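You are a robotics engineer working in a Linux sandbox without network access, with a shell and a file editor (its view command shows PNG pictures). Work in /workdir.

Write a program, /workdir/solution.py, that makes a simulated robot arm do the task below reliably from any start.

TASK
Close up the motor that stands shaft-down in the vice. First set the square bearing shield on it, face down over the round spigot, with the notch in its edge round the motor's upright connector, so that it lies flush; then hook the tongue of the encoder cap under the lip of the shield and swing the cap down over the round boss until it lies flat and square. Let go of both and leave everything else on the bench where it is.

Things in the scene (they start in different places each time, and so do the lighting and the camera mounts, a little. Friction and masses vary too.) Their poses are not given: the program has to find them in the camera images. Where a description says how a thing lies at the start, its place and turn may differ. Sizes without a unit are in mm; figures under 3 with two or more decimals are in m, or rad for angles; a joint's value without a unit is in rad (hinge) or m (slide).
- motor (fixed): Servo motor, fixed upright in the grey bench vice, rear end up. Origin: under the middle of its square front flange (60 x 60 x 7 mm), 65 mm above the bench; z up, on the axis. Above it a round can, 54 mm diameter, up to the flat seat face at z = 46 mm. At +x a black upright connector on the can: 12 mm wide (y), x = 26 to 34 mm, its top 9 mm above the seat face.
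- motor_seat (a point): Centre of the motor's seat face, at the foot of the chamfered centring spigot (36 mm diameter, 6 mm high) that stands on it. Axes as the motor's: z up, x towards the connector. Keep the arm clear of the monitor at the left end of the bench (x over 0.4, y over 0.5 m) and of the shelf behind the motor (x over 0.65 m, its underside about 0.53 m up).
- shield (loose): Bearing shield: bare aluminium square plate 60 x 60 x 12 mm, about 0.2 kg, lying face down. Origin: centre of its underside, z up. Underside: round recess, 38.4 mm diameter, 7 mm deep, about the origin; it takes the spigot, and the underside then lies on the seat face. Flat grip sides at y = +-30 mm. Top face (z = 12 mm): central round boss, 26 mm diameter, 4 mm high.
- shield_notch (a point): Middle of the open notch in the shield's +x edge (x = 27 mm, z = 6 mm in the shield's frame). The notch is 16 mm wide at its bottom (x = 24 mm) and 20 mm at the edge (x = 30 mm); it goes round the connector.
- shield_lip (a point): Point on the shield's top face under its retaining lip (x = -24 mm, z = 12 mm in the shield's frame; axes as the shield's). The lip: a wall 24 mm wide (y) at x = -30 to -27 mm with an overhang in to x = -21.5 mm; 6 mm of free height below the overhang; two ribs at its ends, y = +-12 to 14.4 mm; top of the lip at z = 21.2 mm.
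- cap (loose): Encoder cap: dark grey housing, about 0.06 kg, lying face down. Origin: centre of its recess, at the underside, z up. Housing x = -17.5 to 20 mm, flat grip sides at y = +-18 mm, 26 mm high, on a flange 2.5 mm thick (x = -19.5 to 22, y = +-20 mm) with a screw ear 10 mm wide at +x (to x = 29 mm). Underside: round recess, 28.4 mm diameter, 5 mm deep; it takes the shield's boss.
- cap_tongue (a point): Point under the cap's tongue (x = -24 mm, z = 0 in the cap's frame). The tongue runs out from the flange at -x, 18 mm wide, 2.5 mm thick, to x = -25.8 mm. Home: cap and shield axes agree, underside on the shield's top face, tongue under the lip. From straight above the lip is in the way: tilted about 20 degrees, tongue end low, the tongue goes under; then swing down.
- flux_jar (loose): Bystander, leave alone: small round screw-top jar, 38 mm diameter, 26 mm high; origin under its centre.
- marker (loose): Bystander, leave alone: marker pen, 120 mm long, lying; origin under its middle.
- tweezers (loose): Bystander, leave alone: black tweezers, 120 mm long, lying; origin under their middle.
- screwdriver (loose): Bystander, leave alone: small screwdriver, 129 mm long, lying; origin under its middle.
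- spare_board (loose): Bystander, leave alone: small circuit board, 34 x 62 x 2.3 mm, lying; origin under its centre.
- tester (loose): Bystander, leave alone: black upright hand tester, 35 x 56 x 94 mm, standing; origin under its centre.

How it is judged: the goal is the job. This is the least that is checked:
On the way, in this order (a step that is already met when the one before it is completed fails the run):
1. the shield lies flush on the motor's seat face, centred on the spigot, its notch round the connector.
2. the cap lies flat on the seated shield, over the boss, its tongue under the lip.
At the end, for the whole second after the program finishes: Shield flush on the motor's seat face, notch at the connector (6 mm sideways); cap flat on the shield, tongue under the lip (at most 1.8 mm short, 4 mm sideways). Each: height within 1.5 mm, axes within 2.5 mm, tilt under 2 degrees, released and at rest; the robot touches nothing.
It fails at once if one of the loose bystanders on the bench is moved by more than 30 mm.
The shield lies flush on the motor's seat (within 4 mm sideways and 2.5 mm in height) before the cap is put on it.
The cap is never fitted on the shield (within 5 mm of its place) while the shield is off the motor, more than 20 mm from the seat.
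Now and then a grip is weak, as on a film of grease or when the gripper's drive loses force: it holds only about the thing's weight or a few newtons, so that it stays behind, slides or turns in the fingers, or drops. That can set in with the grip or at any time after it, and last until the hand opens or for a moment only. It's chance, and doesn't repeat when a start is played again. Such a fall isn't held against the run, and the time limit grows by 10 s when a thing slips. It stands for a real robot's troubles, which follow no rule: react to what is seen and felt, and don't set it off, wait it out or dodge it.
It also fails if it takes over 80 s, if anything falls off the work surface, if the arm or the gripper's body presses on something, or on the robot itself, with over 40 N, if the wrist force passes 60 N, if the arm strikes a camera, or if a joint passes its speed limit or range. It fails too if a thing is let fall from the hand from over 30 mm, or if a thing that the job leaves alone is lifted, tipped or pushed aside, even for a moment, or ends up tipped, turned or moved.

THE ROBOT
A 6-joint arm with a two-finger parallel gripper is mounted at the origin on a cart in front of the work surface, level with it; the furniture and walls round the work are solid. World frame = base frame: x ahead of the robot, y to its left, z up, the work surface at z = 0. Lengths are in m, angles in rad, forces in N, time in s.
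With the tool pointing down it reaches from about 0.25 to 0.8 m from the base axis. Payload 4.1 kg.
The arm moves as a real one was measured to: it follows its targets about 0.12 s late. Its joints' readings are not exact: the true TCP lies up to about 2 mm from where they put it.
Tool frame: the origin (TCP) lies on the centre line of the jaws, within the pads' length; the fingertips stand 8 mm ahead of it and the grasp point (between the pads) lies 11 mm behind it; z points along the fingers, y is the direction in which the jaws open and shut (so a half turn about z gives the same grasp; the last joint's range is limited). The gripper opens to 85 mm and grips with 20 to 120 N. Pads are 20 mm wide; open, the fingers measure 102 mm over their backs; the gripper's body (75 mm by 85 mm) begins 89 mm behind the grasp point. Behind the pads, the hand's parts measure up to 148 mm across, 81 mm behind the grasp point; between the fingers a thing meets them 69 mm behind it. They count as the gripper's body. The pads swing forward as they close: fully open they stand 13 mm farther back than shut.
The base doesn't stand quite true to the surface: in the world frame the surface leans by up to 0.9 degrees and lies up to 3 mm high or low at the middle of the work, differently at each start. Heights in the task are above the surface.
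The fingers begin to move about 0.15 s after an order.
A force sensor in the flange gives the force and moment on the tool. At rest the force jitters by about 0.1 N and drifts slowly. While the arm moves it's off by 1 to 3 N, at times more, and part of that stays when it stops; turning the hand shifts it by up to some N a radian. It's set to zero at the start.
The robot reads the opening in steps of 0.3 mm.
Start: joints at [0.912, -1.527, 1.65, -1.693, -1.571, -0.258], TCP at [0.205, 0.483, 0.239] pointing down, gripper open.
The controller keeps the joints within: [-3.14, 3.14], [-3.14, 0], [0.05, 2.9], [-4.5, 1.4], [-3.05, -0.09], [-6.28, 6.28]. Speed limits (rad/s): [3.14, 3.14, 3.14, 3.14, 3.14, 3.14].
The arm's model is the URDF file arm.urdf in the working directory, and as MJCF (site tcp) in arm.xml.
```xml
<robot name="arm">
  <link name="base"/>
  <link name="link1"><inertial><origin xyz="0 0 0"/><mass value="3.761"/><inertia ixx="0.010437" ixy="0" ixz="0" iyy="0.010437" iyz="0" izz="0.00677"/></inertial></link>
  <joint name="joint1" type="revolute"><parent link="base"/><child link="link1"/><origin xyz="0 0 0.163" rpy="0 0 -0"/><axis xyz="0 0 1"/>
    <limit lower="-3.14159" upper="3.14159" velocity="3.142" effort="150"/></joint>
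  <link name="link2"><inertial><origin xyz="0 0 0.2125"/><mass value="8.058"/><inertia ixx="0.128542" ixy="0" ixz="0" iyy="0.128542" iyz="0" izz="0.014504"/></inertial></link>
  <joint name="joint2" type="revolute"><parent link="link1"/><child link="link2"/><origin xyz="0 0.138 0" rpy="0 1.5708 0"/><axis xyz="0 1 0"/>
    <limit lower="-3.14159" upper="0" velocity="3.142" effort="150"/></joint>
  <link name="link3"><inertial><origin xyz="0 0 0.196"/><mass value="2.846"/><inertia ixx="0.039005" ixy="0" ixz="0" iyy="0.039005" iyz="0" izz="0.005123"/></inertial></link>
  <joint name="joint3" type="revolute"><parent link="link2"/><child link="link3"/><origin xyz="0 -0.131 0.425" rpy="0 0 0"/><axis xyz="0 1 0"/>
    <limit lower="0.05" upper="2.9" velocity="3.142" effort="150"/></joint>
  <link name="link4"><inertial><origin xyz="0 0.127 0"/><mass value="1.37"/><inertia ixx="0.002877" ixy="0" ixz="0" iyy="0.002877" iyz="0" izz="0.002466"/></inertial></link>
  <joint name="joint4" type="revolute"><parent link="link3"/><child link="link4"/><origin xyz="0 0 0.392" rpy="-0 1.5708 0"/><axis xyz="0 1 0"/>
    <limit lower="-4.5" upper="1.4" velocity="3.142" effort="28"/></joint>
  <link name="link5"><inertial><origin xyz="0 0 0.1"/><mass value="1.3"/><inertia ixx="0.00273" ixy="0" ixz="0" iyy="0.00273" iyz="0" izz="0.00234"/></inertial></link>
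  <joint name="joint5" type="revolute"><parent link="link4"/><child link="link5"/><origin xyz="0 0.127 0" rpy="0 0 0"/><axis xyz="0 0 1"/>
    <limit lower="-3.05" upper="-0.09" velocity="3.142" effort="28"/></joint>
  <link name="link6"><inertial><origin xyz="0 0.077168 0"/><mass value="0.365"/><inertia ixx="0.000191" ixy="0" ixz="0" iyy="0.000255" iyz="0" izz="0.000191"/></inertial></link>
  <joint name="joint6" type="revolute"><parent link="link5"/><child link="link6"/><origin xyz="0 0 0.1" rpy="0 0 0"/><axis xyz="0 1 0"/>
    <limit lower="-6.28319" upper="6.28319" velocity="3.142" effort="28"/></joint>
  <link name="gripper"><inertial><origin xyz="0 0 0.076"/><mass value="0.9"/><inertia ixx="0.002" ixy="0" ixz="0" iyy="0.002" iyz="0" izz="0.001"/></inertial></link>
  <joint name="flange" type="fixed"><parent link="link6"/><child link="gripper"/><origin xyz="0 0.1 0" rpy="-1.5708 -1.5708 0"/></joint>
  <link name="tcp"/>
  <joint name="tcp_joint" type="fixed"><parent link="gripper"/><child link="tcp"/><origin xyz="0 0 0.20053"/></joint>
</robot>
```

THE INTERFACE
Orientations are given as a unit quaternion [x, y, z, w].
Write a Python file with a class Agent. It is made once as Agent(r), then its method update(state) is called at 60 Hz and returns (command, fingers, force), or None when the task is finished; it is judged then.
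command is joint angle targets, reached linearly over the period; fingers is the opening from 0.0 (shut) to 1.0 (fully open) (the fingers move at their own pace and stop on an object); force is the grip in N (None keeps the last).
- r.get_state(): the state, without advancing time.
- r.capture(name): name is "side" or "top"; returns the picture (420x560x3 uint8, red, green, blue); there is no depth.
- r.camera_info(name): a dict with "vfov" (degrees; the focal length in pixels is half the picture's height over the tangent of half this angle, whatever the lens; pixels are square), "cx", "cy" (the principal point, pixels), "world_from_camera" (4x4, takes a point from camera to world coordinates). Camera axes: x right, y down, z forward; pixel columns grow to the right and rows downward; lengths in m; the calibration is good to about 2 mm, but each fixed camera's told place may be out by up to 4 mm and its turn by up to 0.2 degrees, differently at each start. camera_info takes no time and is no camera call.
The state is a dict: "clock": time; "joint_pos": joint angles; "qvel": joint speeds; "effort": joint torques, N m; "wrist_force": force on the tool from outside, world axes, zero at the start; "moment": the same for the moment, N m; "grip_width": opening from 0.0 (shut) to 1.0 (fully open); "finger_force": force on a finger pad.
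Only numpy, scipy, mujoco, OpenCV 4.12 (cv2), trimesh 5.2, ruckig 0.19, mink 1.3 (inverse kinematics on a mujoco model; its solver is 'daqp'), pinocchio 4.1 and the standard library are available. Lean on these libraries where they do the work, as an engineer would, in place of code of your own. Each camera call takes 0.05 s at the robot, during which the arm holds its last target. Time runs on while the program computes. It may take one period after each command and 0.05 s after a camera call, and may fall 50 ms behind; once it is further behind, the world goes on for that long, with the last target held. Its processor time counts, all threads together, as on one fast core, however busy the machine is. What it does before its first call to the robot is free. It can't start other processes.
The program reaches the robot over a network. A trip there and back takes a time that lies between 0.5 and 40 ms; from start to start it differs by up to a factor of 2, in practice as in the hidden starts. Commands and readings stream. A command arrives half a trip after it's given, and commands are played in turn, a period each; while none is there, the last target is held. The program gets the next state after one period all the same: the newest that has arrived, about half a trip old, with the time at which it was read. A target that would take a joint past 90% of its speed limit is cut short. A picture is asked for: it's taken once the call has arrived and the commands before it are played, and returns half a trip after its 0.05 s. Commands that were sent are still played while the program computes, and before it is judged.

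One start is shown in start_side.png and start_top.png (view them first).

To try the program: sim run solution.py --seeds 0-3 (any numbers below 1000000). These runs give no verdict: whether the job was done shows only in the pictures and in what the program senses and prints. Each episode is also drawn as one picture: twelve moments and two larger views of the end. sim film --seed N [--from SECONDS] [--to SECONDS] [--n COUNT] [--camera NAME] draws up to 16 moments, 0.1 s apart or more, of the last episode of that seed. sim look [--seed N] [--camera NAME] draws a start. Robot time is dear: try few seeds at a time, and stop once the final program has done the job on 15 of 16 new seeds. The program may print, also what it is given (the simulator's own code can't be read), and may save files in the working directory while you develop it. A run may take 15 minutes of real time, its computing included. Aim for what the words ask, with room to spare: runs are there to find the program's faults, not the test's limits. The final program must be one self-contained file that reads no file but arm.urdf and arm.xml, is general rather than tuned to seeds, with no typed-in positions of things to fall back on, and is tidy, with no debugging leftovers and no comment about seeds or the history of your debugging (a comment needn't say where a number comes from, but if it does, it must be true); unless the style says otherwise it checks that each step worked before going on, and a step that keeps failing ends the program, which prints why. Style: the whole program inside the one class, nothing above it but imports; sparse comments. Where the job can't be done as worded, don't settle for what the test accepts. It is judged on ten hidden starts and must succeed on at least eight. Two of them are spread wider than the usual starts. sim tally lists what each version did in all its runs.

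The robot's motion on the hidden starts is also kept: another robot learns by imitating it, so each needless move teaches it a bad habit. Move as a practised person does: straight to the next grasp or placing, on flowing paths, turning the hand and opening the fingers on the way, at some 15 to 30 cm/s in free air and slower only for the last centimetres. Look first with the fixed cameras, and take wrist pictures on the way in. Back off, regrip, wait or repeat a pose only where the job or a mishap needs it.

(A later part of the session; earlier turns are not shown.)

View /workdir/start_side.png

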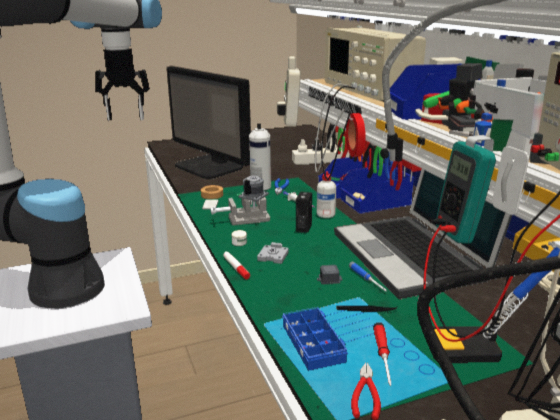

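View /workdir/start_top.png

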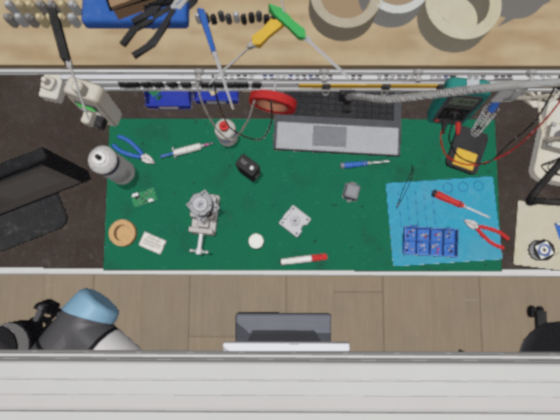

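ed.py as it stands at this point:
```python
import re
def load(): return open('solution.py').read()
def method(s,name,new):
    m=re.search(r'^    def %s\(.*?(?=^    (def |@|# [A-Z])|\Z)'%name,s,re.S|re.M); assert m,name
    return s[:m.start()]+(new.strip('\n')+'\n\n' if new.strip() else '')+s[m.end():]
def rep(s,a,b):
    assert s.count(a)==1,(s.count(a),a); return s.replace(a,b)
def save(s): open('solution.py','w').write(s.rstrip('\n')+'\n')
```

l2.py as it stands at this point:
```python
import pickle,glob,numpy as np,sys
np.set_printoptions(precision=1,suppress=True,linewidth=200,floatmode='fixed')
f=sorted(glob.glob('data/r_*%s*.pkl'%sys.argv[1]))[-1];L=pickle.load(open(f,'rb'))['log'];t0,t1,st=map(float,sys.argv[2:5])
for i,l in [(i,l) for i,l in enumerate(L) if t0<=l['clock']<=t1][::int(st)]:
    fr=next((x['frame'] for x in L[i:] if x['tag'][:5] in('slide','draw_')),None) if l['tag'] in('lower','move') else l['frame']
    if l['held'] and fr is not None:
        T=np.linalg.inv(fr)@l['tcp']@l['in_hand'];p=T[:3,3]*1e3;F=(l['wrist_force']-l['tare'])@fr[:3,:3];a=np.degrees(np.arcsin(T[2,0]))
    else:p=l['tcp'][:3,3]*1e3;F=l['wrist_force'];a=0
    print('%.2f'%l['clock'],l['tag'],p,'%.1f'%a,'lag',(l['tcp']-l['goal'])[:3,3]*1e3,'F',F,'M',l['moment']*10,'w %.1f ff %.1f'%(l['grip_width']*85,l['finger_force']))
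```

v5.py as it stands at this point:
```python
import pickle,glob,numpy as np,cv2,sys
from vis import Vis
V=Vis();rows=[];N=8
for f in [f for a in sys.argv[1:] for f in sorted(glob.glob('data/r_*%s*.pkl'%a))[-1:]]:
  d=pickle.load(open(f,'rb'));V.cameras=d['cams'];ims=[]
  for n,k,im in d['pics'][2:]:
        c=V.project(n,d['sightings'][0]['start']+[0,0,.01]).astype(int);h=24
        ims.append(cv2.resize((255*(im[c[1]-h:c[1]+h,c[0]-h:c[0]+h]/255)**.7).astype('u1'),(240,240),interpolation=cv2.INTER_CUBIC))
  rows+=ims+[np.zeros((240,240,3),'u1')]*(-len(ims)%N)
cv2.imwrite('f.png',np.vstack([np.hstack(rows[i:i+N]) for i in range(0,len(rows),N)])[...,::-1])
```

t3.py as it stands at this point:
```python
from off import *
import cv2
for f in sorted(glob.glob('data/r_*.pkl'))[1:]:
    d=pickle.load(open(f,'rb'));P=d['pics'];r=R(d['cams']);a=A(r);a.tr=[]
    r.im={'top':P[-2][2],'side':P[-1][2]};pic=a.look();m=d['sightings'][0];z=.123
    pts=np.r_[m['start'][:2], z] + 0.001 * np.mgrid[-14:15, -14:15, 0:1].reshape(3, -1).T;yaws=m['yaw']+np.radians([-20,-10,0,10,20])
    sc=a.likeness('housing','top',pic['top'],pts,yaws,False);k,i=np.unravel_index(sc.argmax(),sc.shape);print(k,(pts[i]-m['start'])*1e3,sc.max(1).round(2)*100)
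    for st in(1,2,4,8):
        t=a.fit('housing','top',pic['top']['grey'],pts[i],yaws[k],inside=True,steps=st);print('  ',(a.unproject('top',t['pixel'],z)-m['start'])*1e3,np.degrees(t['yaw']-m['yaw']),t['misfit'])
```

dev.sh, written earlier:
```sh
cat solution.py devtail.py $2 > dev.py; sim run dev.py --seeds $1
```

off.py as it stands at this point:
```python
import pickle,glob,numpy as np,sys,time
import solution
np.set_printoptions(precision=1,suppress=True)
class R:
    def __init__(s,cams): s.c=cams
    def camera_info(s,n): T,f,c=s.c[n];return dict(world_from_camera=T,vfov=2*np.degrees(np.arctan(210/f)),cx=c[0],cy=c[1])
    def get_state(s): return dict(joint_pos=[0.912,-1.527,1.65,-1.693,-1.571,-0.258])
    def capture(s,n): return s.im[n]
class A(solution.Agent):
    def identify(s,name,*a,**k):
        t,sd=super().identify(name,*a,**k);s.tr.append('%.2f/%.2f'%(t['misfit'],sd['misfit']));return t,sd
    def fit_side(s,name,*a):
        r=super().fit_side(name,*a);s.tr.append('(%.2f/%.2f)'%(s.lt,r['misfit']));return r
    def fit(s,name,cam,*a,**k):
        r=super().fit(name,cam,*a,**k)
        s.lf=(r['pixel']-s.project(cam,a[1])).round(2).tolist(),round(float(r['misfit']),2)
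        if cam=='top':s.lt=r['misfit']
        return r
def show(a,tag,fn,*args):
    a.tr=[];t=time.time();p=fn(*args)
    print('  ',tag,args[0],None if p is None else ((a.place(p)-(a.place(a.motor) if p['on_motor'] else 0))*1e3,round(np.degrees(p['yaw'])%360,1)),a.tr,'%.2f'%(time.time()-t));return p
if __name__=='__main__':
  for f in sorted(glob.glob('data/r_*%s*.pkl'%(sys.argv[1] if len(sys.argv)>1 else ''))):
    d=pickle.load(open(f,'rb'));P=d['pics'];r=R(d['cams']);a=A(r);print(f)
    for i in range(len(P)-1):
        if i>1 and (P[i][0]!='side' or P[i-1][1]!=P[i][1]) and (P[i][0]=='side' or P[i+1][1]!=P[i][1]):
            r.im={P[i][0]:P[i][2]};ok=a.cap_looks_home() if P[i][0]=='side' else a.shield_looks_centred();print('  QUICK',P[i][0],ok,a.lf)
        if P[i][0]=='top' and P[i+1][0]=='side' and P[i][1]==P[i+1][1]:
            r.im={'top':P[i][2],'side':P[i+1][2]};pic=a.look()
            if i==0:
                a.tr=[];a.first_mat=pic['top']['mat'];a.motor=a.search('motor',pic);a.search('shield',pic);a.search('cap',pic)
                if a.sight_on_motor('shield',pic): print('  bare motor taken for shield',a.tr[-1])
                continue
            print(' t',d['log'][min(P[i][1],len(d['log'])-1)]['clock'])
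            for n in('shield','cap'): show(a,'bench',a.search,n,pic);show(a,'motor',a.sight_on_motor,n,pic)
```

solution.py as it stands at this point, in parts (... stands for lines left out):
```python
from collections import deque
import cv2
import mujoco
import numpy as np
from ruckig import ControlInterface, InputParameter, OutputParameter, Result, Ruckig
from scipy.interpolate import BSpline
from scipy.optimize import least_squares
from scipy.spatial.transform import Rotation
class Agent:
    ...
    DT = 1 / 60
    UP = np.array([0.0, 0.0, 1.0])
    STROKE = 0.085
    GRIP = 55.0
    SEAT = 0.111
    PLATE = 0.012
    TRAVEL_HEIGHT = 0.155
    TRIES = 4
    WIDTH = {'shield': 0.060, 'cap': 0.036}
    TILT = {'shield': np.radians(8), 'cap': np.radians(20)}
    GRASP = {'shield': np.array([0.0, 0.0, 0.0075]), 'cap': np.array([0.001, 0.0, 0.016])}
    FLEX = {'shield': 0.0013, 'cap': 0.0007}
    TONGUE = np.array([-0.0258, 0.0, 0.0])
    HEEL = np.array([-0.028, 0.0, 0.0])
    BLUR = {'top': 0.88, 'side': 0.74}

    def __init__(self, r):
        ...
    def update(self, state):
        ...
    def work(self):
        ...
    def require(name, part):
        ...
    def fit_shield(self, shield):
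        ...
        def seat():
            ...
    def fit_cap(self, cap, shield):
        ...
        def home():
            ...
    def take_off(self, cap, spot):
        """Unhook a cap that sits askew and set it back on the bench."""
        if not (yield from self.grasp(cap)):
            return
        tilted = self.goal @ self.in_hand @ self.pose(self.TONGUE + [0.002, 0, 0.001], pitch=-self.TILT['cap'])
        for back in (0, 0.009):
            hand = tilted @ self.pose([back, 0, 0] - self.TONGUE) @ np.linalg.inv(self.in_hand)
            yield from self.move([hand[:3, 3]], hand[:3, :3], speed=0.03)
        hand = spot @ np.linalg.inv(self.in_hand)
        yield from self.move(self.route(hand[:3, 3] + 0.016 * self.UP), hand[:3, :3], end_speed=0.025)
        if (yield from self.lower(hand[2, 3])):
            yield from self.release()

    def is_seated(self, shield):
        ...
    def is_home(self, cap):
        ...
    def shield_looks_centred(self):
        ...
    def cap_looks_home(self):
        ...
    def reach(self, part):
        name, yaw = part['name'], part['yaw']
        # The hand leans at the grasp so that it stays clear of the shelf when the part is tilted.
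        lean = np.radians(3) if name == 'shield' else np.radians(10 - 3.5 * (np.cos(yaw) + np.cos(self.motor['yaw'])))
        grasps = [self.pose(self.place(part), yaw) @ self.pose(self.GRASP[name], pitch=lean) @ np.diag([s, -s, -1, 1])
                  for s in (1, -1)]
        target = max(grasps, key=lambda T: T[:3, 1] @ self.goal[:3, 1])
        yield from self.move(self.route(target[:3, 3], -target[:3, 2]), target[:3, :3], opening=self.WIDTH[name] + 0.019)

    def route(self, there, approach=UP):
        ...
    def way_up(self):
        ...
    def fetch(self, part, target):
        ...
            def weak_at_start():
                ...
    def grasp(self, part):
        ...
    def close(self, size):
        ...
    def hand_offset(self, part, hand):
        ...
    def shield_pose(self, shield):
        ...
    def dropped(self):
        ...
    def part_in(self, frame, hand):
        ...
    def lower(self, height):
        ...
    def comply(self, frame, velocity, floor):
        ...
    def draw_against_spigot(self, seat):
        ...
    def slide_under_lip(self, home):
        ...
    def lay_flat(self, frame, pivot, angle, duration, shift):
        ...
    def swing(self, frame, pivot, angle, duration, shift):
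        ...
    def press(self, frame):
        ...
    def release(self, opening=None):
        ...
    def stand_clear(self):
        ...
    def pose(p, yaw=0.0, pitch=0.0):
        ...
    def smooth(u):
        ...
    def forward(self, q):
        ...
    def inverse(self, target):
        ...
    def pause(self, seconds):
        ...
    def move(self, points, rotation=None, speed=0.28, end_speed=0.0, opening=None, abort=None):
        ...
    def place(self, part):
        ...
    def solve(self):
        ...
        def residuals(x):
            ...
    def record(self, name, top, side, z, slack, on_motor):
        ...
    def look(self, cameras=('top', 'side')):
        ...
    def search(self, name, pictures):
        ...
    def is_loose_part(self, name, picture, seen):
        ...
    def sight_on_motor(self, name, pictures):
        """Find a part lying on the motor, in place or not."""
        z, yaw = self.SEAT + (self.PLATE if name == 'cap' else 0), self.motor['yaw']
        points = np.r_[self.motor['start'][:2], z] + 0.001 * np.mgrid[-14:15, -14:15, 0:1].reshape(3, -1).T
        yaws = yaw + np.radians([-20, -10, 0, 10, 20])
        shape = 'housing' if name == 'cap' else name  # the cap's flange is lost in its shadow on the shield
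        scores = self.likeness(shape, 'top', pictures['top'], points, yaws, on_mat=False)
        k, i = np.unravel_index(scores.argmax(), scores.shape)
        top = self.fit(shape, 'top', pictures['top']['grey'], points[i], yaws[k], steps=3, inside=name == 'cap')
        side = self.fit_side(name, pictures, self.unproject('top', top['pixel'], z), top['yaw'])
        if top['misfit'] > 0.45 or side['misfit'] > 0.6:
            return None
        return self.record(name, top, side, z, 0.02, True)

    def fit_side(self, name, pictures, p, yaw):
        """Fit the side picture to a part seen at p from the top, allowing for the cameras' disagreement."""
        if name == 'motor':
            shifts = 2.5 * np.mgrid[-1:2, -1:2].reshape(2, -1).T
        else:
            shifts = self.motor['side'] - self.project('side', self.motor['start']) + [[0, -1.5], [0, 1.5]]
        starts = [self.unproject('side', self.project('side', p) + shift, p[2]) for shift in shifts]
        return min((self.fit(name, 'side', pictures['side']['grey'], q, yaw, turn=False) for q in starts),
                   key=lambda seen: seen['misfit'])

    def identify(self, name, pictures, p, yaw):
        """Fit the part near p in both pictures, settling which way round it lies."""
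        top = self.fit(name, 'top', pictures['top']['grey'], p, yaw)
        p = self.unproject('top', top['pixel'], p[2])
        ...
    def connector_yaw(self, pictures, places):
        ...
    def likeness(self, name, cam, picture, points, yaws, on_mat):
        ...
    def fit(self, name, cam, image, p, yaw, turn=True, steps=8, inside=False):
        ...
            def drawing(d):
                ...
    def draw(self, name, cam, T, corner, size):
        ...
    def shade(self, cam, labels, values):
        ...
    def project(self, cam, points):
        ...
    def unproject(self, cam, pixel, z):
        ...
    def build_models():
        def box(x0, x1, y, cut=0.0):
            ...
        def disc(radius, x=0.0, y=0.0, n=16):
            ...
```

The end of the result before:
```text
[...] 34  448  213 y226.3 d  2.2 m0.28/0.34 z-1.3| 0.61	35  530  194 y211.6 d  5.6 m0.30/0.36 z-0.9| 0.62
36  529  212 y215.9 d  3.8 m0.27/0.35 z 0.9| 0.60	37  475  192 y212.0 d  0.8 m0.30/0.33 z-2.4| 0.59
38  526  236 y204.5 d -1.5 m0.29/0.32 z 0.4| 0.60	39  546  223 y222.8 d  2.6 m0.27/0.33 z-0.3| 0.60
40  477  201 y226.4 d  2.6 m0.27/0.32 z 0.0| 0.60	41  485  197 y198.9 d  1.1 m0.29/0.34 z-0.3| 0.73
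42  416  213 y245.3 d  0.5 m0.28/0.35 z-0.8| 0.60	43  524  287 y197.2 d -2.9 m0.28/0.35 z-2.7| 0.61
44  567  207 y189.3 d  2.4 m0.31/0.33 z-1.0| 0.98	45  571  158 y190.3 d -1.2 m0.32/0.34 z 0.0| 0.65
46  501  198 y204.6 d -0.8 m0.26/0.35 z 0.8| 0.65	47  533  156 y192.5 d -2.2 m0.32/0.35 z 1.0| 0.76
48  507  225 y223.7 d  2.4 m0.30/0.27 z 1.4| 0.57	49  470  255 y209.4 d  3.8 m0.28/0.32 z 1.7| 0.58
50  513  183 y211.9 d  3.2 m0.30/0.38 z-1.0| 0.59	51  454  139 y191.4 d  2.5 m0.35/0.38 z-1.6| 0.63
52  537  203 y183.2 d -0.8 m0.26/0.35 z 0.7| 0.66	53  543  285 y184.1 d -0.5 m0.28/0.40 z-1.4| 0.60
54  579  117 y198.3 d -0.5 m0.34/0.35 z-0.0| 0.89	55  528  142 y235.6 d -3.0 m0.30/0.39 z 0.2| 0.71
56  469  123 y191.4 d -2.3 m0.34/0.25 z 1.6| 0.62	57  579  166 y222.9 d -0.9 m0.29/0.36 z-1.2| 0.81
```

```bash
cd /workdir; python - <<'E'
from ed import *
s=load()
s=rep(s,"""        if top['misfit'] > 0.45 or side['misfit'] > 0.6:
            return None
        return self.record(name, top, side, z, 0.02, True)
""","""        if top['misfit'] > (0.35 if name == 'shield' else 0.45) or side['misfit'] > 0.6:
            return None
        part = self.record(name, top, side, z, 0.02, True)
        return part if self.place(part)[2] - self.place(self.motor)[2] > z - self.SEAT - 0.003 else None
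""")
save(s)
E
python off.py | grep "bare\|motor shield (" | cut -c1-100
cat > inj.py <<'E'
    n1 = n2 = 0
    def fit_shield(s, shield):
        s.n1 += 1
        if s.n1 > 1: return (yield from super().fit_shield(shield))
        yield from s.grasp(shield)
        R = s.pose([0,0,0], 2.0)[:3,:3] @ s.goal[:3,:3]
        yield from s.move([s.goal[:3,3] + [0,0,.03], s.goal[:3,3] + [-.01,-.01,.03], s.goal[:3,3] + [-.01,-.01,.008]], R)
        yield from s.release(); return False
    def slide_under_lip(s, home):
        s.n2 += 1
        if s.n2 > 1: return (yield from super().slide_under_lip(home))
        while s.part_in(home, s.goal)[0] > 0.005:
            s.comply(home, np.array([-.008, 0, -.004]), 0.006); yield
        return True
E
cat inj.py extra.py > inj2.py; F='grep -v drawn\|printed:\|^1.run'; sh dev.sh 14-15 inj2.py | $F; for s in 106 111 123; do sh dev.sh $s-$s extra.py | $F | sed 's/(forces smoothed.*limit)//'; done
```

```text
   motor shield (array([-1.3,  0.9, -1.2]), np.float64(181.0)) ['(0.18/0.45)'] 0.03
   motor shield (array([-1.4,  0.7,  0.1]), np.float64(181.1)) ['(0.18/0.28)'] 0.03
   motor shield (array([-1.5, -0.2,  9.5]), np.float64(181.3)) ['(0.35/0.43)'] 0.03
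   motor shield (array([ 7.1, -2.1,  0.7]), np.float64(190.6)) ['(0.21/0.38)'] 0.04
   motor shield (array([ 6.3, -0.7,  1.5]), np.float64(191.3)) ['(0.24/0.43)'] 0.04
   motor shield (array([ 0.1, -0.8,  0.2]), np.float64(235.4)) ['(0.28/0.33)'] 0.03
   motor shield (array([7. , 0.6, 5.4]), np.float64(172.1)) ['(0.22/0.39)'] 0.03
   motor shield (array([ 1.5, -1.3,  6.4]), np.float64(172.1)) ['(0.22/0.35)'] 0.03
   motor shield (array([ 2. , -1.4,  6.3]), np.float64(169.4)) ['(0.24/0.36)'] 0.03
   motor shield (array([ 1.8, -1.7,  6.4]), np.float64(169.5)) ['(0.24/0.36)'] 0.03
seed 14: ran (30.8 s, 1.32 s of it while the program computed)
  peaks (forces smoothed over 0.04 s; joint_speed as a share of its limit): {'wrist_N': 61.23, 'joint_speed': 0.75}
    seen motor [496.5 180.6 110.4] yaw 234.2 mis 0.27 0.41
    seen shield [ 476.  -155.1   -1.1] yaw 216.6 mis 0.12 0.19
    seen cap [544.1  -4.5  -0.6] yaw 174.7 mis 0.12 0.16
    grasp shield True felt 6.3 shift [ 2.3 -5.7  0.7] t 4.9
    The shield may not be in place; looking again.
    seen cap [546.7  -9.9  -0.2] yaw 175.4 mis 0.12 0.16
    seen shield [ 466.9 -163.2   -0.6] yaw 330.8 mis 0.11 0.19
    grasp shield True felt -0.4 shift [-0.3 -0.3  0.1] t 13.8
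     slide True [-2.9 -0.1  2.8] -> [1.6 0.3 1.4] t 18.8
     press True [ 0.5  0.3 -1.5] -> [ 0.4  0.3 -1.6] t 19.7
     shield look True [0.41 0.36] 0.19 
    grasp cap True felt -0.3 shift [ 0.1  0.2 -0.1] t 22.5
     press True [5.9 0.3 3.5] -> [5.9 0.3 3.4] t 26.9
    The cap may not be in place; looking again.
    seen cap [492.7 174.3 123.6] yaw 235.9 mis 0.26 0.36 off [-4.1 -2.3 13.4]
    Stopped: the hand ran into something
seed 15: ran (49.92 s, 1.99 s of it while the program computed)
  peaks (forces smoothed over 0.04 s; joint_speed as a share of its limit): {'wrist_N': 17.22, 'joint_speed': 0.59}
    seen motor [486.5 212.3 110.4] yaw 188.8 mis 0.32 0.40
    seen shield [ 519.9 -162.1   -3.1] yaw 213.4 mis 0.10 0.17
    seen cap [575.7 -19.6  -1.4] yaw 186.5 mis 0.13 0.16
    grasp shield True felt 2.4 shift [ 0.7 -2.3  0.3] t 5.0
      WEAK move t 5.17 ff 19.7 w 58.6
    The shield may not be in place; looking again.
    seen cap [576.5 -21.9  -1.1] yaw 187.3 mis 0.13 0.16
    seen shield [ 517.3 -159.    -2.9] yaw 214.7 mis 0.10 0.17
    grasp shield True felt 0.0 shift [ 0.  0. -0.] t 11.9
     slide True [-2.9 -0.   4.2] -> [ 1.8 -0.   3.5] t 16.8
     press True [ 0.7 -0.1  0.6] -> [ 0.5 -0.1  0.7] t 17.8
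     shield look True [0.39 0.36] 0.16 
    grasp cap True felt -0.9 shift [ 0.7  0.7 -0. ] t 20.8
     press True [6.3 0.  3.9] -> [6.4 0.  3.8] t 25.3
    The cap may not be in place; looking again.
    seen cap [478.7 205.6 126.8] yaw 189.1 mis 0.37 0.38 off [-8.8 -2.9 14.6]
    grasp cap True felt 9000.0 shift [0. 0. 0.] t 29.8
    The cap may not be in place; looking again.
    seen cap [577.6 -22.1  -0.7] yaw 186.9 mis 0.14 0.15
    seen shield [486.6 207.5 111.5] yaw 188.4 mis 0.16 0.23 off [-0.8 -0.9 -0.7]
    grasp cap True felt -0.5 shift [ 0.3  0.3 -0. ] t 39.5
     press True [-1.4 -0.   0.5] -> [-1.5  0.   0.4] t 45.6
     final look True [ 0.48 -0.37] 0.34
    The shield is seated and the cap is home.
    seen cap [488.8 207.6 125.5] yaw 188.4 mis 0.18 0.38 off [ 1.1 -0.9 13.3]
2 run
seed 106: ran (23.82 s, 0.91 s of it while the program computed)
  peaks : {'wrist_N': 18.0, 'joint_speed': 0.38}
    seen motor [578.8 116.5 110.6] yaw 198.3 mis 0.34 0.35
    seen shield [ 504.  -176.7   -0.9] yaw 229.2 mis 0.14 0.23
    seen cap [473.7 -19.7  -0.4] yaw 210.7 mis 0.15 0.19
    grasp shield True felt -0.0 shift [ 0.  0. -0.] t 5.3
     slide True [-2.9 -0.2  6.7] -> [ 2.2 -0.5  5.4] t 9.7
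     press True [ 1.1 -0.5  2.3] -> [ 0.9 -0.5  2.2] t 10.4
     shield look True [0.42 0.42] 0.22 
    grasp cap True felt -0.3 shift [ 0.   0.2 -0. ] t 13.3
     slide True [ 6.4  0.  10.9] -> [-3.2  0.   9.3] t 17.9
     press True [-0.8  0.   0.3] -> [-1.   0.1  0.1] t 19.3
     final look True [ 0.53 -0.3 ] 0.40
    The shield is seated and the cap is home.
    seen cap [580.3 116.7 124.4] yaw 200.1 mis 0.31 0.39 off [ 0.1 -0.1 12.7]
seed 111: ran (23.88 s, 0.72 s of it while the program computed)
  peaks : {'wrist_N': 17.67, 'joint_speed': 0.43}
    seen motor [529.8 142.9 112. ] yaw 235.6 mis 0.30 0.39
    seen shield [ 487.3 -201.8    2.4] yaw 172.0 mis 0.16 0.17
    seen cap [451.9 -16.9   1.4] yaw 184.5 mis 0.13 0.22
    grasp shield True felt 0.4 shift [-0.1 -0.4  0.1] t 5.2
     slide True [-2.9 -0.2  3.7] -> [ 1.1 -0.5  2.8] t 9.8
     press True [-0.1 -0.7  0.1] -> [-0.3 -0.6  0.1] t 10.8
     shield look True [ 0.49 -0.05] 0.31 
    grasp cap True felt -0.0 shift [-0. -0.  0.] t 13.7
     slide True [ 6.4 -0.  10.1] -> [-2.7  0.1  8.4] t 18.3
     press True [-0.8  0.2  0.2] -> [-0.9  0.3  0.2] t 19.5
     final look True [ 0.37 -0.62] 0.25
    The shield is seated and the cap is home.
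    seen cap [515.6 155.1 129.1] yaw 235.7 mis 0.43 0.31 off [-14.8  10.8  18.1]
seed 123: ran (23.46 s, 0.62 s of it while the program computed)
  peaks : {'wrist_N': 18.97, 'joint_speed': 0.42}
    seen motor [471.1 123.  111.6] yaw 191.4 mis 0.34 0.25
    seen shield [481.8 -28.4  -0. ] yaw 216.3 mis 0.19 0.21
    seen cap [ 524.8 -215.3   -1.3] yaw 222.7 mis 0.13 0.15
    grasp shield True felt 1.5 shift [ 0.6 -1.3  0.1] t 4.5
     slide True [-2.9  0.1  4.9] -> [1.2 2.6 2.3] t 8.5
     press True [ 0.1  2.5 -0.2] -> [-0.2  2.5 -0.1] t 9.5
     shield look True [-0.05  0.35] 0.24 
    grasp cap True felt -0.9 shift [-0.9  0.   0.3] t 12.9
     slide True [6.4 0.  9.9] -> [-3.5  0.   7.9] t 18.2
     press True [-1.7  0.1  0. ] -> [-1.7  0.1 -0. ] t 19.4
     final look True [-0.13 -0.58] 0.38
    The shield is seated and the cap is home.
    seen cap [467.6 118.4 126.6] yaw 191.0 mis 0.29 0.36 off [-0.2  0.6 13.1]
```

```bash
cd /workdir; ls -t data/r_* | head -5; f=$(ls -t data/r_* | sed -n 5p | sed 's/.*r_[0-9]*\(_.*\).pkl/\1/'); g=$(ls -t data/r_* | sed -n 4p | sed 's/.*r_[0-9]*\(_.*\).pkl/\1/'); python l2.py $f 29.3 31.9 5;  python v5.py $f $g _528_142
```

View /workdir/f.png

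```text
data/r_1799219518_469_122.pkl
data/r_1799219486_528_142.pkl
data/r_1799219455_579_116.pkl
data/r_1799219395_486_212.pkl
data/r_1799219395_493_181.pkl
29.43 move [270.0 170.2 195.0] 0.0 lag [-0.0 -0.0 -0.0] F [ 0.5  0.3 -0.2] M [-0.1  0.0 -0.2] w 84.9 ff 0.0
29.52 move [270.0 170.3 195.0] 0.0 lag [-1.1  0.0  0.1] F [0.3 0.2 0.1] M [-0.1  0.0  0.0] w 84.9 ff 0.0
29.60 move [270.3 170.2 194.9] 0.0 lag [-4.9  0.0  0.6] F [-0.1 -0.1  0.2] M [0.1 0.4 0.1] w 84.9 ff 0.0
29.68 move [272.0 170.2 194.8] 0.0 lag [-11.4   0.2   1.4] F [-0.5  0.9  0.4] M [-0.1  0.7  0.0] w 84.9 ff 0.0
29.77 move [276.9 170.2 194.3] 0.0 lag [-19.0   0.3   2.5] F [-0.6  0.5 -0.3] M [0.1 1.1 0.0] w 84.9 ff 0.0
29.85 move [285.6 170.1 193.2] 0.0 lag [-26.8   0.4   3.7] F [-1.7  0.1  1.1] M [0.1 1.0 0.1] w 84.9 ff 0.0
29.93 move [298.4 170.0 191.7] 0.0 lag [-34.4   0.4   5.0] F [-1.4  0.1 -0.0] M [0.1 0.9 0.1] w 84.9 ff 0.0
30.02 move [315.3 170.0 189.5] 0.0 lag [-40.2   0.5   6.1] F [-1.7  1.2 -0.8] M [0.3 0.6 0.0] w 84.9 ff 0.0
30.10 move [335.6 170.0 186.5] 0.0 lag [-42.9   0.6   7.0] F [-1.7  1.4 -0.4] M [0.0 0.5 0.1] w 84.9 ff 0.0
30.18 move [357.9 170.0 182.9] 0.0 lag [-43.6   0.6   7.7] F [-0.9 -0.7  0.0] M [-0.8  0.5 -0.0] w 81.5 ff 0.0
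30.27 move [380.6 169.9 179.0] 0.0 lag [-43.7   0.4   8.5] F [-0.7  0.4 -1.2] M [-1.5  0.9 -0.1] w 69.3 ff 0.0
30.35 move [403.5 169.8 174.7] 0.0 lag [-42.4   0.0   9.7] F [-0.2  1.1 -1.0] M [-2.5  1.4 -0.2] w 56.7 ff 0.0
30.43 move [426.0 169.8 169.9] 0.0 lag [-38.2  -0.5  10.6] F [-0.5 -0.1  1.0] M [-3.3  1.6 -0.1] w 54.9 ff 0.0
30.52 move [446.8 169.9 164.5] 0.0 lag [-31.1  -1.1  11.1] F [ 1.1 -0.9  0.9] M [-3.7  1.6 -0.3] w 54.9 ff 0.0
30.60 move [464.3 170.3 158.8] 0.0 lag [-22.7  -1.6  11.3] F [ 0.9 -0.9 -0.1] M [-3.6  1.6 -0.4] w 54.9 ff 0.0
30.68 move [477.6 171.0 152.9] 0.0 lag [-13.6  -1.8  10.4] F [-3.1 -2.5  9.2] M [-5.6  5.5 -0.2] w 54.9 ff 6.3
```

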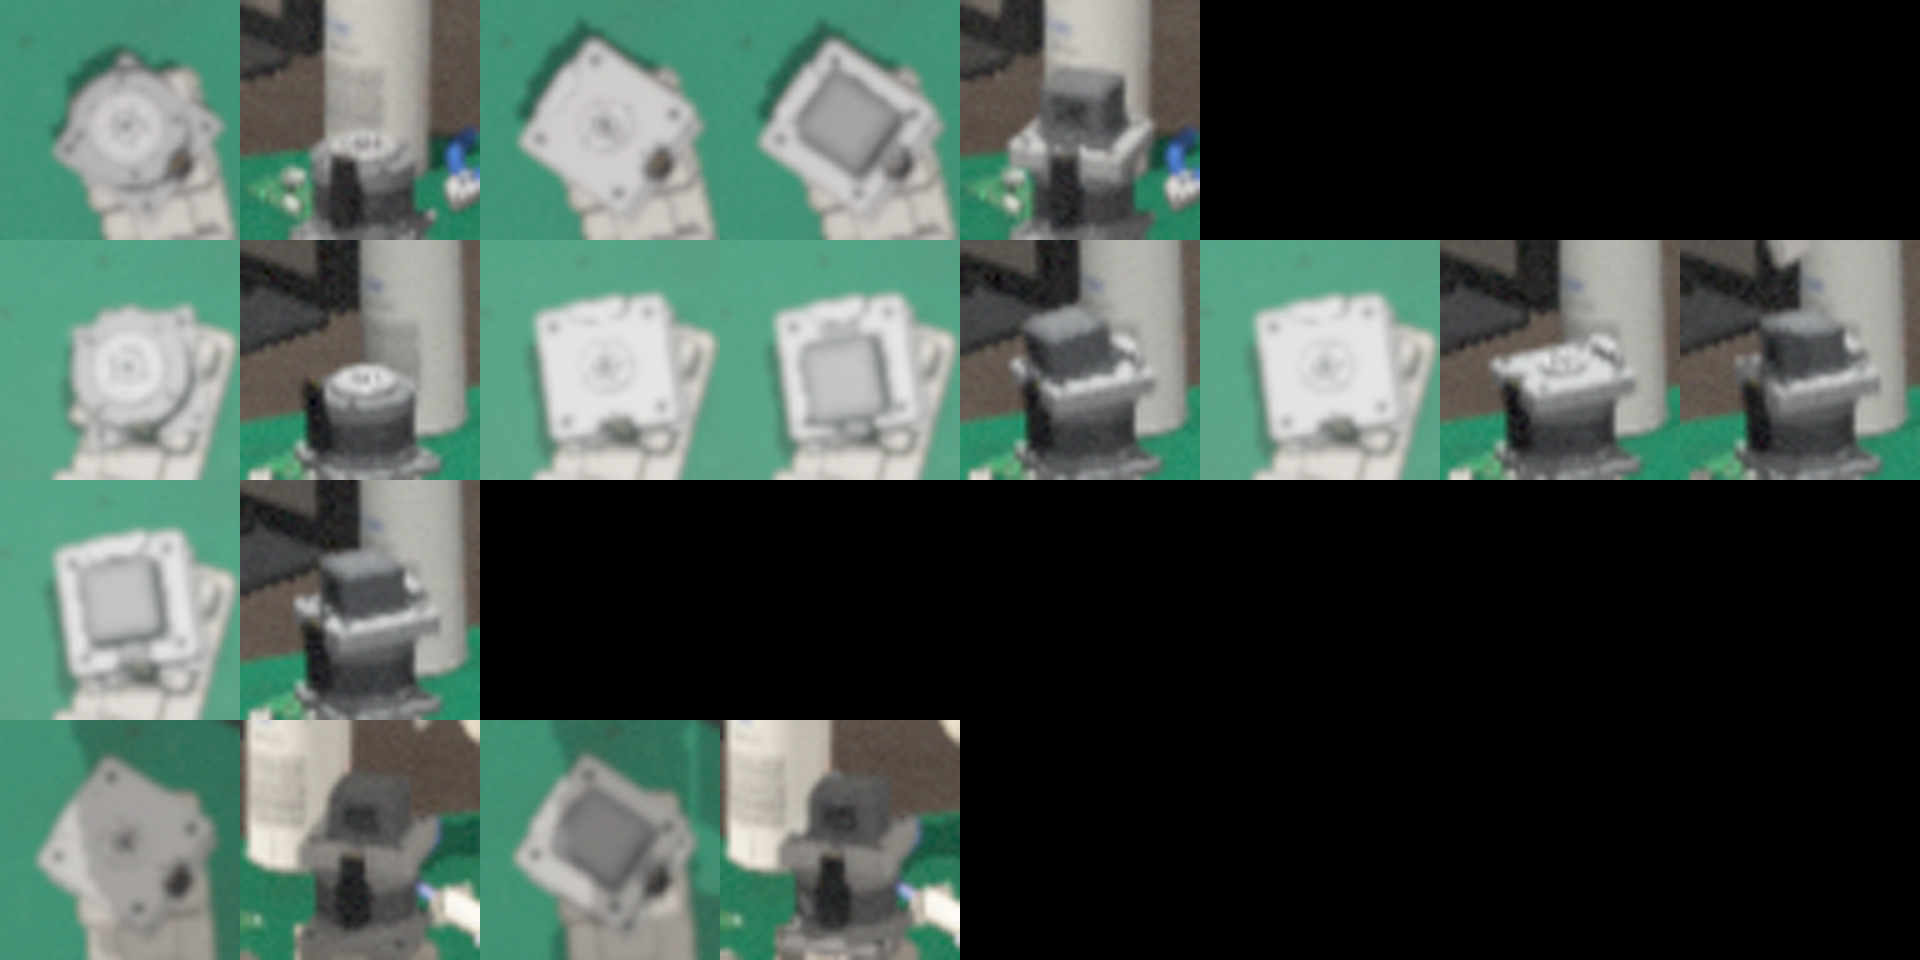

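```bash
cd /workdir; python - <<'E'
from ed import *
s=load()
s=method(s,'route','''
    def route(self, there, approach=None):
        """Corners of a path that leaves upward, passes over the things on the bench and comes down on the place."""
        here, fall = self.goal[:3, 3], self.TRAVEL_HEIGHT - there[2]
        if approach is not None:
            return self.way_up() + [there + h * approach for h in (max(fall, 0.065), 0.04, 0)]
        if np.hypot(*(there - here)[:2]) < 0.025:
            top = max(here[2], there[2]) + 0.012
            return [np.r_[here[:2], top], np.r_[there[:2], top], there]
        return self.way_up() + [there + max(fall, 0.02) * self.UP, there]
''')
s=rep(s,"self.move(self.route(hand[:3, 3] + 0.016 * self.UP), hand[:3, :3]","self.move(self.route(hand[:3, 3] + 0.016 * self.UP, self.UP), hand[:3, :3]")
s=rep(s,"lean = np.radians(3) if name == 'shield' else np.radians(10 - 3.5 * (np.cos(yaw) + np.cos(self.motor['yaw'])))","lean = np.radians(3 if name == 'shield' else 11 - 3 * np.cos(yaw) - 6 * np.cos(self.motor['yaw']))")
s=rep(s,"[0.001, 0.0, 0.016]","[0.001, 0.0, 0.0167]")
a=s.index("        top = self.fit(shape,");b=s.index("        side = self.fit_side(name, pictures, self.unproject('top', top['pixel'], z)")
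s=s[:a]+'''        starts = [(points[i], yaws[k])]
        starts += [(self.pose(points.mean(0), yaw)[:3] @ [x, 0, 0, 1], yaw) for x in (-0.005, 0, 0.005)]
        top = min((self.fit(shape, 'top', pictures['top']['grey'], *start, steps=4, inside=name == 'cap')
                   for start in starts), key=lambda seen: seen['misfit'])
'''+s[b:]
save(s)
E
python off.py | grep "bare\|motor [a-z]* (\|^data" | cut -c1-90 | grep -v "^data" | sort | uniq
```

```text
   motor cap (array([ 0.3,  0. , 13.4]), np.float64(183.9)) ['(0.23/0.41)'] 0.04
   motor cap (array([ 0.3,  1.4, 12.4]), np.float64(179.3)) ['(0.24/0.33)'] 0.04
   motor cap (array([ 0.4, -0.3, 13.4]), np.float64(214.6)) ['(0.29/0.39)'] 0.04
   motor cap (array([ 0.5,  0.1, 12.3]), np.float64(236.6)) ['(0.19/0.42)'] 0.04
   motor cap (array([ 0.6,  0.6, 14.3]), np.float64(199.2)) ['(0.21/0.33)'] 0.04
   motor cap (array([ 0.7,  0.7, 14. ]), np.float64(200.9)) ['(0.22/0.33)'] 0.04
   motor cap (array([ 0.7, -0.6, 11.6]), np.float64(180.4)) ['(0.29/0.36)'] 0.04
   motor cap (array([ 0.9, -0.1, 14.2]), np.float64(222.9)) ['(0.24/0.30)'] 0.04
   motor cap (array([ 1.1, -0.2, 14.3]), np.float64(222.1)) ['(0.21/0.31)'] 0.04
   motor cap (array([ 1.1, -0.3, 14.1]), np.float64(217.0)) ['(0.16/0.41)'] 0.04
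   motor cap (array([ 1.1, -1.1, 13.4]), np.float64(188.4)) ['(0.79/0.37)'] 0.04
   motor cap (array([ 1.3,  1. , 12.3]), np.float64(181.7)) ['(0.74/0.34)'] 0.04
   motor cap (array([ 5.4,  1.3, 16.6]), np.float64(180.0)) ['(0.71/0.35)'] 0.04
   motor cap (array([-0. , -0.4, 13.4]), np.float64(202.6)) ['(0.24/0.46)'] 0.04
   motor cap (array([-0.2, -0.5, 13.1]), np.float64(198.6)) ['(0.33/0.37)'] 0.04
   motor cap (array([-0.3, -0.3, 13.9]), np.float64(224.4)) ['(0.24/0.43)'] 0.04
   motor cap (array([-0.4, -0.5, 14.3]), np.float64(224.1)) ['(0.22/0.44)'] 0.04
   motor cap (array([-0.4, -1.5, 13.5]), np.float64(185.5)) ['(0.20/0.44)'] 0.04
   motor cap (array([-0.5,  0.2, 13.4]), np.float64(192.9)) ['(0.25/0.36)'] 0.04
   motor cap (array([-0.8,  0.3, 13.6]), np.float64(214.5)) ['(0.18/0.36)'] 0.04
   motor cap (array([-1.5, -0.2, 13.8]), np.float64(215.0)) ['(0.18/0.35)'] 0.04
   motor cap (array([-12. ,  10.7,  12.8]), np.float64(238.8)) ['(0.80/0.36)'] 0.04
   motor cap (array([-2.4, -0.7, 13.6]), np.float64(183.0)) ['(0.20/0.39)'] 0.04
   motor cap (array([-3.5, -0.8, 13.6]), np.float64(182.7)) ['(0.17/0.45)'] 0.04
   motor cap (array([-3.9, -2.4, 13.3]), np.float64(234.4)) ['(0.26/0.38)'] 0.04
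   motor cap (array([-8.4, -2.5, 14.4]), np.float64(189.6)) ['(0.30/0.38)'] 0.04
   motor shield (array([ 0.1, -0.9,  0.3]), np.float64(235.4)) ['(0.28/0.34)'] 0.06
   motor shield (array([ 1.5, -1.3,  6.4]), np.float64(172.1)) ['(0.53/0.35)'] 0.05
   motor shield (array([ 1.8, -1.7,  6.4]), np.float64(169.4)) ['(0.50/0.36)'] 0.05
   motor shield (array([ 2.1, -1.3,  6.3]), np.float64(169.3)) ['(0.49/0.36)'] 0.05
   motor shield (array([ 6.3, -0.8,  1.6]), np.float64(191.6)) ['(0.44/0.43)'] 0.05
   motor shield (array([ 6.9, -1.9,  0.2]), np.float64(190.3)) ['(0.36/0.38)'] 0.05
   motor shield (array([-0.4, -1.4,  7.3]), np.float64(201.4)) ['(0.34/0.54)'] 0.05
   motor shield (array([-0.9, -0.9, -0.5]), np.float64(188.3)) ['(0.17/0.23)'] 0.05
   motor shield (array([-1.4,  0.9, -1.4]), np.float64(181.3)) ['(0.17/0.45)'] 0.05
   motor shield (array([-1.5,  0.7,  0.3]), np.float64(181.3)) ['(0.18/0.28)'] 0.05
   motor shield (array([-1.5, -0. ,  9.4]), np.float64(181.4)) ['(0.36/0.43)'] 0.05
   motor shield (array([-2.6, -2. ,  8.4]), np.float64(188.3)) ['(0.34/0.40)'] 0.05
   motor shield (array([-6.2, -5.9,  6.5]), np.float64(232.4)) ['(0.34/0.37)'] 0.06
   motor shield (array([7., 1., 4.]), np.float64(172.1)) ['(0.48/0.39)'] 0.05
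  bare motor taken for shield (0.34/0.32)
  bare motor taken for shield (0.34/0.37)
```

```bash
cd /workdir; python - <<'E'
from ed import *
s=load()
a=s.index("        top = min((self.fit(shape,");b=s.index("    def fit_side")
s=s[:a]+'''        found = []
        for start in starts:
            top = self.fit(shape, 'top', pictures['top']['grey'], *start, steps=4, inside=name == 'cap')
            p = self.unproject('top', top['pixel'], z)
            side = self.fit_side(name, pictures, p, top['yaw'])
            across, down = side['pixel'] - self.side_pixel(p)
            if top['misfit'] < (0.32 if name == 'shield' else 0.5) and side['misfit'] < 0.6 and abs(across) < 1.5 and down < 1.2:
                found.append((top['misfit'] + 0.1 * abs(across), top, side))
        return self.record(name, *min(found, key=lambda f: f[0])[1:], z, 0.02, True) if found else None

    def side_pixel(self, p):
        """Where the side camera shows a point that the top camera puts at p, going by the motor."""
        return self.project('side', p) + self.motor['side'] - self.project('side', self.motor['start'])

'''+s[b:]
s=method(s,'fit_side','''
    def fit_side(self, name, pictures, p, yaw):
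        if name == 'motor':
            pixels = self.project('side', p) + 2.5 * np.mgrid[-1:2, -1:2].reshape(2, -1).T
        else:
            pixels = self.side_pixel(p) + [[0, -1.5], [0, 1.5]]
        return min((self.fit(name, 'side', pictures['side']['grey'], self.unproject('side', pixel, p[2]), yaw, turn=False)
                    for pixel in pixels), key=lambda seen: seen['misfit'])
''')
save(s)
E
python off.py > o.txt;  grep "bare\|motor [a-z]* (" o.txt | cut -c1-70 | sort | uniq | paste - -; awk '/bench cap None/{getline; if ($0 ~ /None/) print "MISSED", $0}' o.txt
```

```text
   motor cap (array([ 0.3,  0. , 13.4]), np.float64(183.9)) ['(0.25/0.	   motor cap (array([ 0.5,  0.1, 12.3]), np.float64(236.6)) ['(0.20/0.
   motor cap (array([ 0.6,  0.6, 14.3]), np.float64(199.2)) ['(0.25/0.	   motor cap (array([ 0.6,  1.4, 12.4]), np.float64(180.4)) ['(0.26/0.
   motor cap (array([ 0.7,  0.7, 14. ]), np.float64(200.9)) ['(0.24/0.	   motor cap (array([ 0.7, -0.3, 13.3]), np.float64(214.3)) ['(0.29/0.
   motor cap (array([ 0.7, -0.5, 11.5]), np.float64(180.4)) ['(0.29/0.	   motor cap (array([ 0.9, -0.1, 14.2]), np.float64(222.9)) ['(0.22/0.
   motor cap (array([ 1.1, -0.2, 14.3]), np.float64(222.1)) ['(0.22/0.	   motor cap (array([ 1.1, -0.3, 14.1]), np.float64(217.0)) ['(0.18/0.
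   motor cap (array([ 1.2, -1.2, 13.4]), np.float64(188.2)) ['(0.19/0.	   motor cap (array([ 1.4,  1.2, 12.5]), np.float64(181.8)) ['(0.21/0.
   motor cap (array([ 5.5,  1.3, 16.5]), np.float64(180.0)) ['(0.22/0.	   motor cap (array([-0. , -0.4, 13.4]), np.float64(202.6)) ['(0.24/0.
   motor cap (array([-0.2, -0.5, 13.1]), np.float64(198.6)) ['(0.31/0.	   motor cap (array([-0.3, -0.3, 13.9]), np.float64(224.4)) ['(0.26/0.
   motor cap (array([-0.4, -0.5, 14.3]), np.float64(224.1)) ['(0.25/0.	   motor cap (array([-0.4, -1.5, 13.5]), np.float64(185.5)) ['(0.18/0.
   motor cap (array([-0.5,  0.2, 13.4]), np.float64(192.9)) ['(0.29/0.	   motor cap (array([-0.8,  0.3, 13.6]), np.float64(214.5)) ['(0.17/0.
   motor cap (array([-1.5, -0.2, 13.8]), np.float64(215.0)) ['(0.18/0.	   motor cap (array([-12.1,  10.7,  12.8]), np.float64(238.8)) ['(0.39
   motor cap (array([-2.4, -0.7, 13.6]), np.float64(183.0)) ['(0.23/0.	   motor cap (array([-3.5, -0.8, 13.6]), np.float64(182.7)) ['(0.15/0.
   motor cap (array([-8.4, -2.5, 14.4]), np.float64(189.6)) ['(0.30/0.	   motor shield (array([ 0.1, -0.8,  0.2]), np.float64(235.3)) ['(0.27
   motor shield (array([ 1.5, -1.3,  6.4]), np.float64(172.1)) ['(0.22	   motor shield (array([ 1.8, -1.7,  6.4]), np.float64(169.4)) ['(0.25
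   motor shield (array([ 2.1, -1.3,  6.3]), np.float64(169.3)) ['(0.24	   motor shield (array([ 6.3, -0.8,  1.6]), np.float64(191.6)) ['(0.23
   motor shield (array([ 7.1, -2.1,  0.7]), np.float64(190.6)) ['(0.21	   motor shield (array([-0.9, -0.9, -0.5]), np.float64(188.3)) ['(0.17
   motor shield (array([-1.4,  0.9, -1.4]), np.float64(181.3)) ['(0.18	   motor shield (array([-1.5,  0.6,  0.3]), np.float64(181.2)) ['(0.18
   motor shield (array([7., 1., 4.]), np.float64(172.1)) ['(0.21/0.39)	
MISSED    motor cap None ['(0.72/0.65)', '(0.92/0.56)', '(0.96/0.72)', '(0.92/0.72)'] 0.08
MISSED    motor cap None ['(0.26/0.36)', '(0.94/0.47)', '(0.31/0.38)', '(0.26/0.38)'] 0.07
```

```bash
cd /workdir; sed -i "s/ and abs(across) < 1.5 and down < 1.2:/ and abs(across) < 2 and down < 2:/; s/found.append((top\['misfit'\] + 0.1 \* abs(across), top, side))/found.append((top['misfit'] + side['misfit'] + 0.1 * abs(across), top, side))/" solution.py; python off.py _528_142 | tail -4;  python off.py _493_181 | tail -1; cat > t3.py <<'E'
from off import *
f=sorted(glob.glob('data/r_*_528_142.pkl'))[-1]
d=pickle.load(open(f,'rb'));P=d['pics'];r=R(d['cams']);a=A(r);a.tr=[]
r.im={'top':P[-2][2],'side':P[-1][2]};pic=a.look();m=d['sightings'][0];z=.123
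p=np.r_[m['start'][:2],z]
for st in(1,2,3,4,6):
    t=a.fit('housing','top',pic['top']['grey'],p,m['yaw'],inside=True,steps=st);print('  ',(a.unproject('top',t['pixel'],z)-m['start'])*1e3,np.degrees(t['yaw']-m['yaw']),t['misfit'])
for st in(1,2,3,4,6):
    t=a.fit('cap','top',pic['top']['grey'],p,m['yaw'],steps=st);print('  ',(a.unproject('top',t['pixel'],z)-m['start'])*1e3,np.degrees(t['yaw']-m['yaw']),t['misfit'])
E
python t3.py
```

```text
   bench shield None ['(0.47/0.43)', '0.45/0.42'] 0.16
   motor shield None ['(0.41/0.34)', '(0.41/0.36)', '(0.40/0.34)', '(0.44/0.34)'] 0.09
   bench cap None ['(0.40/0.39)', '0.32/0.36', '(0.23/0.41)', '0.23/0.44', '(0.41/0.29)', '0.39/0.35', '(0.36/0.42)', '0.36/0.39'] 0.42
   motor cap (array([ 1.1, -0.2, 13.3]), np.float64(237.1)) ['(0.39/0.36)', '(0.59/0.24)', '(0.46/0.24)', '(0.80/0.25)'] 0.08
   motor cap None ['(0.26/0.36)', '(0.94/0.47)', '(0.31/0.38)', '(0.26/0.38)'] 0.07
   [ 1.3 -0.3 12. ] 0.5799833600958603 0.6198553590168321
   [ 1.1 -0.2 12. ] -0.5433434007440167 0.4307204938589173
   [ 0.9  0.  12. ] 0.5823474903609824 0.4359506215592328
   [ 1. -0. 12.] 1.465138910921264 0.459589124116348
   [ 1.2  0.1 12. ] 2.001128862309298 0.45433497893516955
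   [ 1.4 -1.1 12. ] -3.3301004546264354 0.5199520058460306
   [ 1.7 -1.4 12. ] -1.9967964858695537 0.4777901986504809
   [ 1.7 -1.3 12. ] -2.456419246803779 0.4486845692555028
   [ 1.7 -1.1 12. ] -3.8291614125787863 0.4639680036362232
   [ 1.6 -1.1 12. ] -2.5946529629119777 0.4789502086212668
```

```bash
cd /workdir; sed -i "s/(0.32 if name == 'shield' else 0.5)/(0.32 if name == 'shield' else 0.6)/" solution.py; cat > t3.py <<'E'
from off import *
f=sorted(glob.glob('data/r_*_493_181.pkl'))[-1]
d=pickle.load(open(f,'rb'));P=d['pics'];r=R(d['cams']);a=A(r);a.tr=[]
r.im={'top':P[0][2],'side':P[1][2]};pic=a.look();a.first_mat=pic['top']['mat'];a.motor=a.search('motor',pic)
for n in('shield','cap'):a.search(n,pic)
for s in a.sightings:print(s['name'],s['side']-a.project('side',s['start']),a.place(s)*1e3)
for s in d['sightings']:print(s['name'],s['side']-a.project('side',s['start']),s['start']*1e3)
print([(p[0],p[1]) for p in P])
r.im={'top':P[-2][2],'side':P[-1][2]};pic=a.look();show(a,'',a.sight_on_motor,'cap',pic)
E
python t3.py; python off.py _493_181
```

```text
motor [2.3 1.1] [494.5 182.2 110.8]
shield [0.6 1.8] [ 476.2 -154.3   -1.2]
cap [0.5 1.4] [544.1  -4.5  -0.6]
motor [2.3 1.1] [494. 182. 111.]
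shield [0.6 1.8] [ 477.8 -155.     0. ]
cap [0.5 1.4] [545.8  -5.2   0. ]
cap [0.5 1.5] [545.8  -5.1   0. ]
shield [0.4 1.8] [ 466.3 -158.5    0. ]
cap [0.1 0.8] [492.5 179.1 123. ]
[('top', 0), ('side', 0), ('top', 581), ('side', 581), ('top', 1233), ('top', 1653), ('side', 1653)]
    cap None ['(0.26/0.36)', '(0.94/0.47)', '(0.31/0.38)', '(0.26/0.38)'] 0.07
data/r_1799219395_493_181.pkl
 t 10.475
   bench shield (array([ 464.4, -157.7,   -1.3]), np.float64(330.8)) ['(0.11/0.18)', '0.11/0.19'] 0.15
   motor shield None ['(0.37/0.37)', '(0.36/0.37)', '(0.33/0.37)', '(0.34/0.37)'] 0.09
   bench cap (array([544.1,  -4.1,  -0.5]), np.float64(175.4)) ['(0.12/0.16)', '0.12/0.16'] 0.17
   motor cap None ['(0.70/0.42)', '(0.76/0.48)', '(0.78/0.49)', '(0.77/0.51)'] 0.06
  QUICK top True ([0.41, 0.36], 0.19)
 t 28.875
   bench shield None ['(0.44/0.46)', '0.44/0.45'] 0.18
   motor shield None ['(0.40/0.49)', '(0.38/0.49)', '(0.39/0.49)', '(0.39/0.50)'] 0.10
   bench cap None ['(0.30/0.37)', '0.29/0.39', '(0.21/0.39)', '0.21/0.43', '(0.36/0.50)', '0.37/0.46'] 0.35
   motor cap None ['(0.26/0.36)', '(0.94/0.47)', '(0.31/0.38)', '(0.26/0.38)'] 0.07
```

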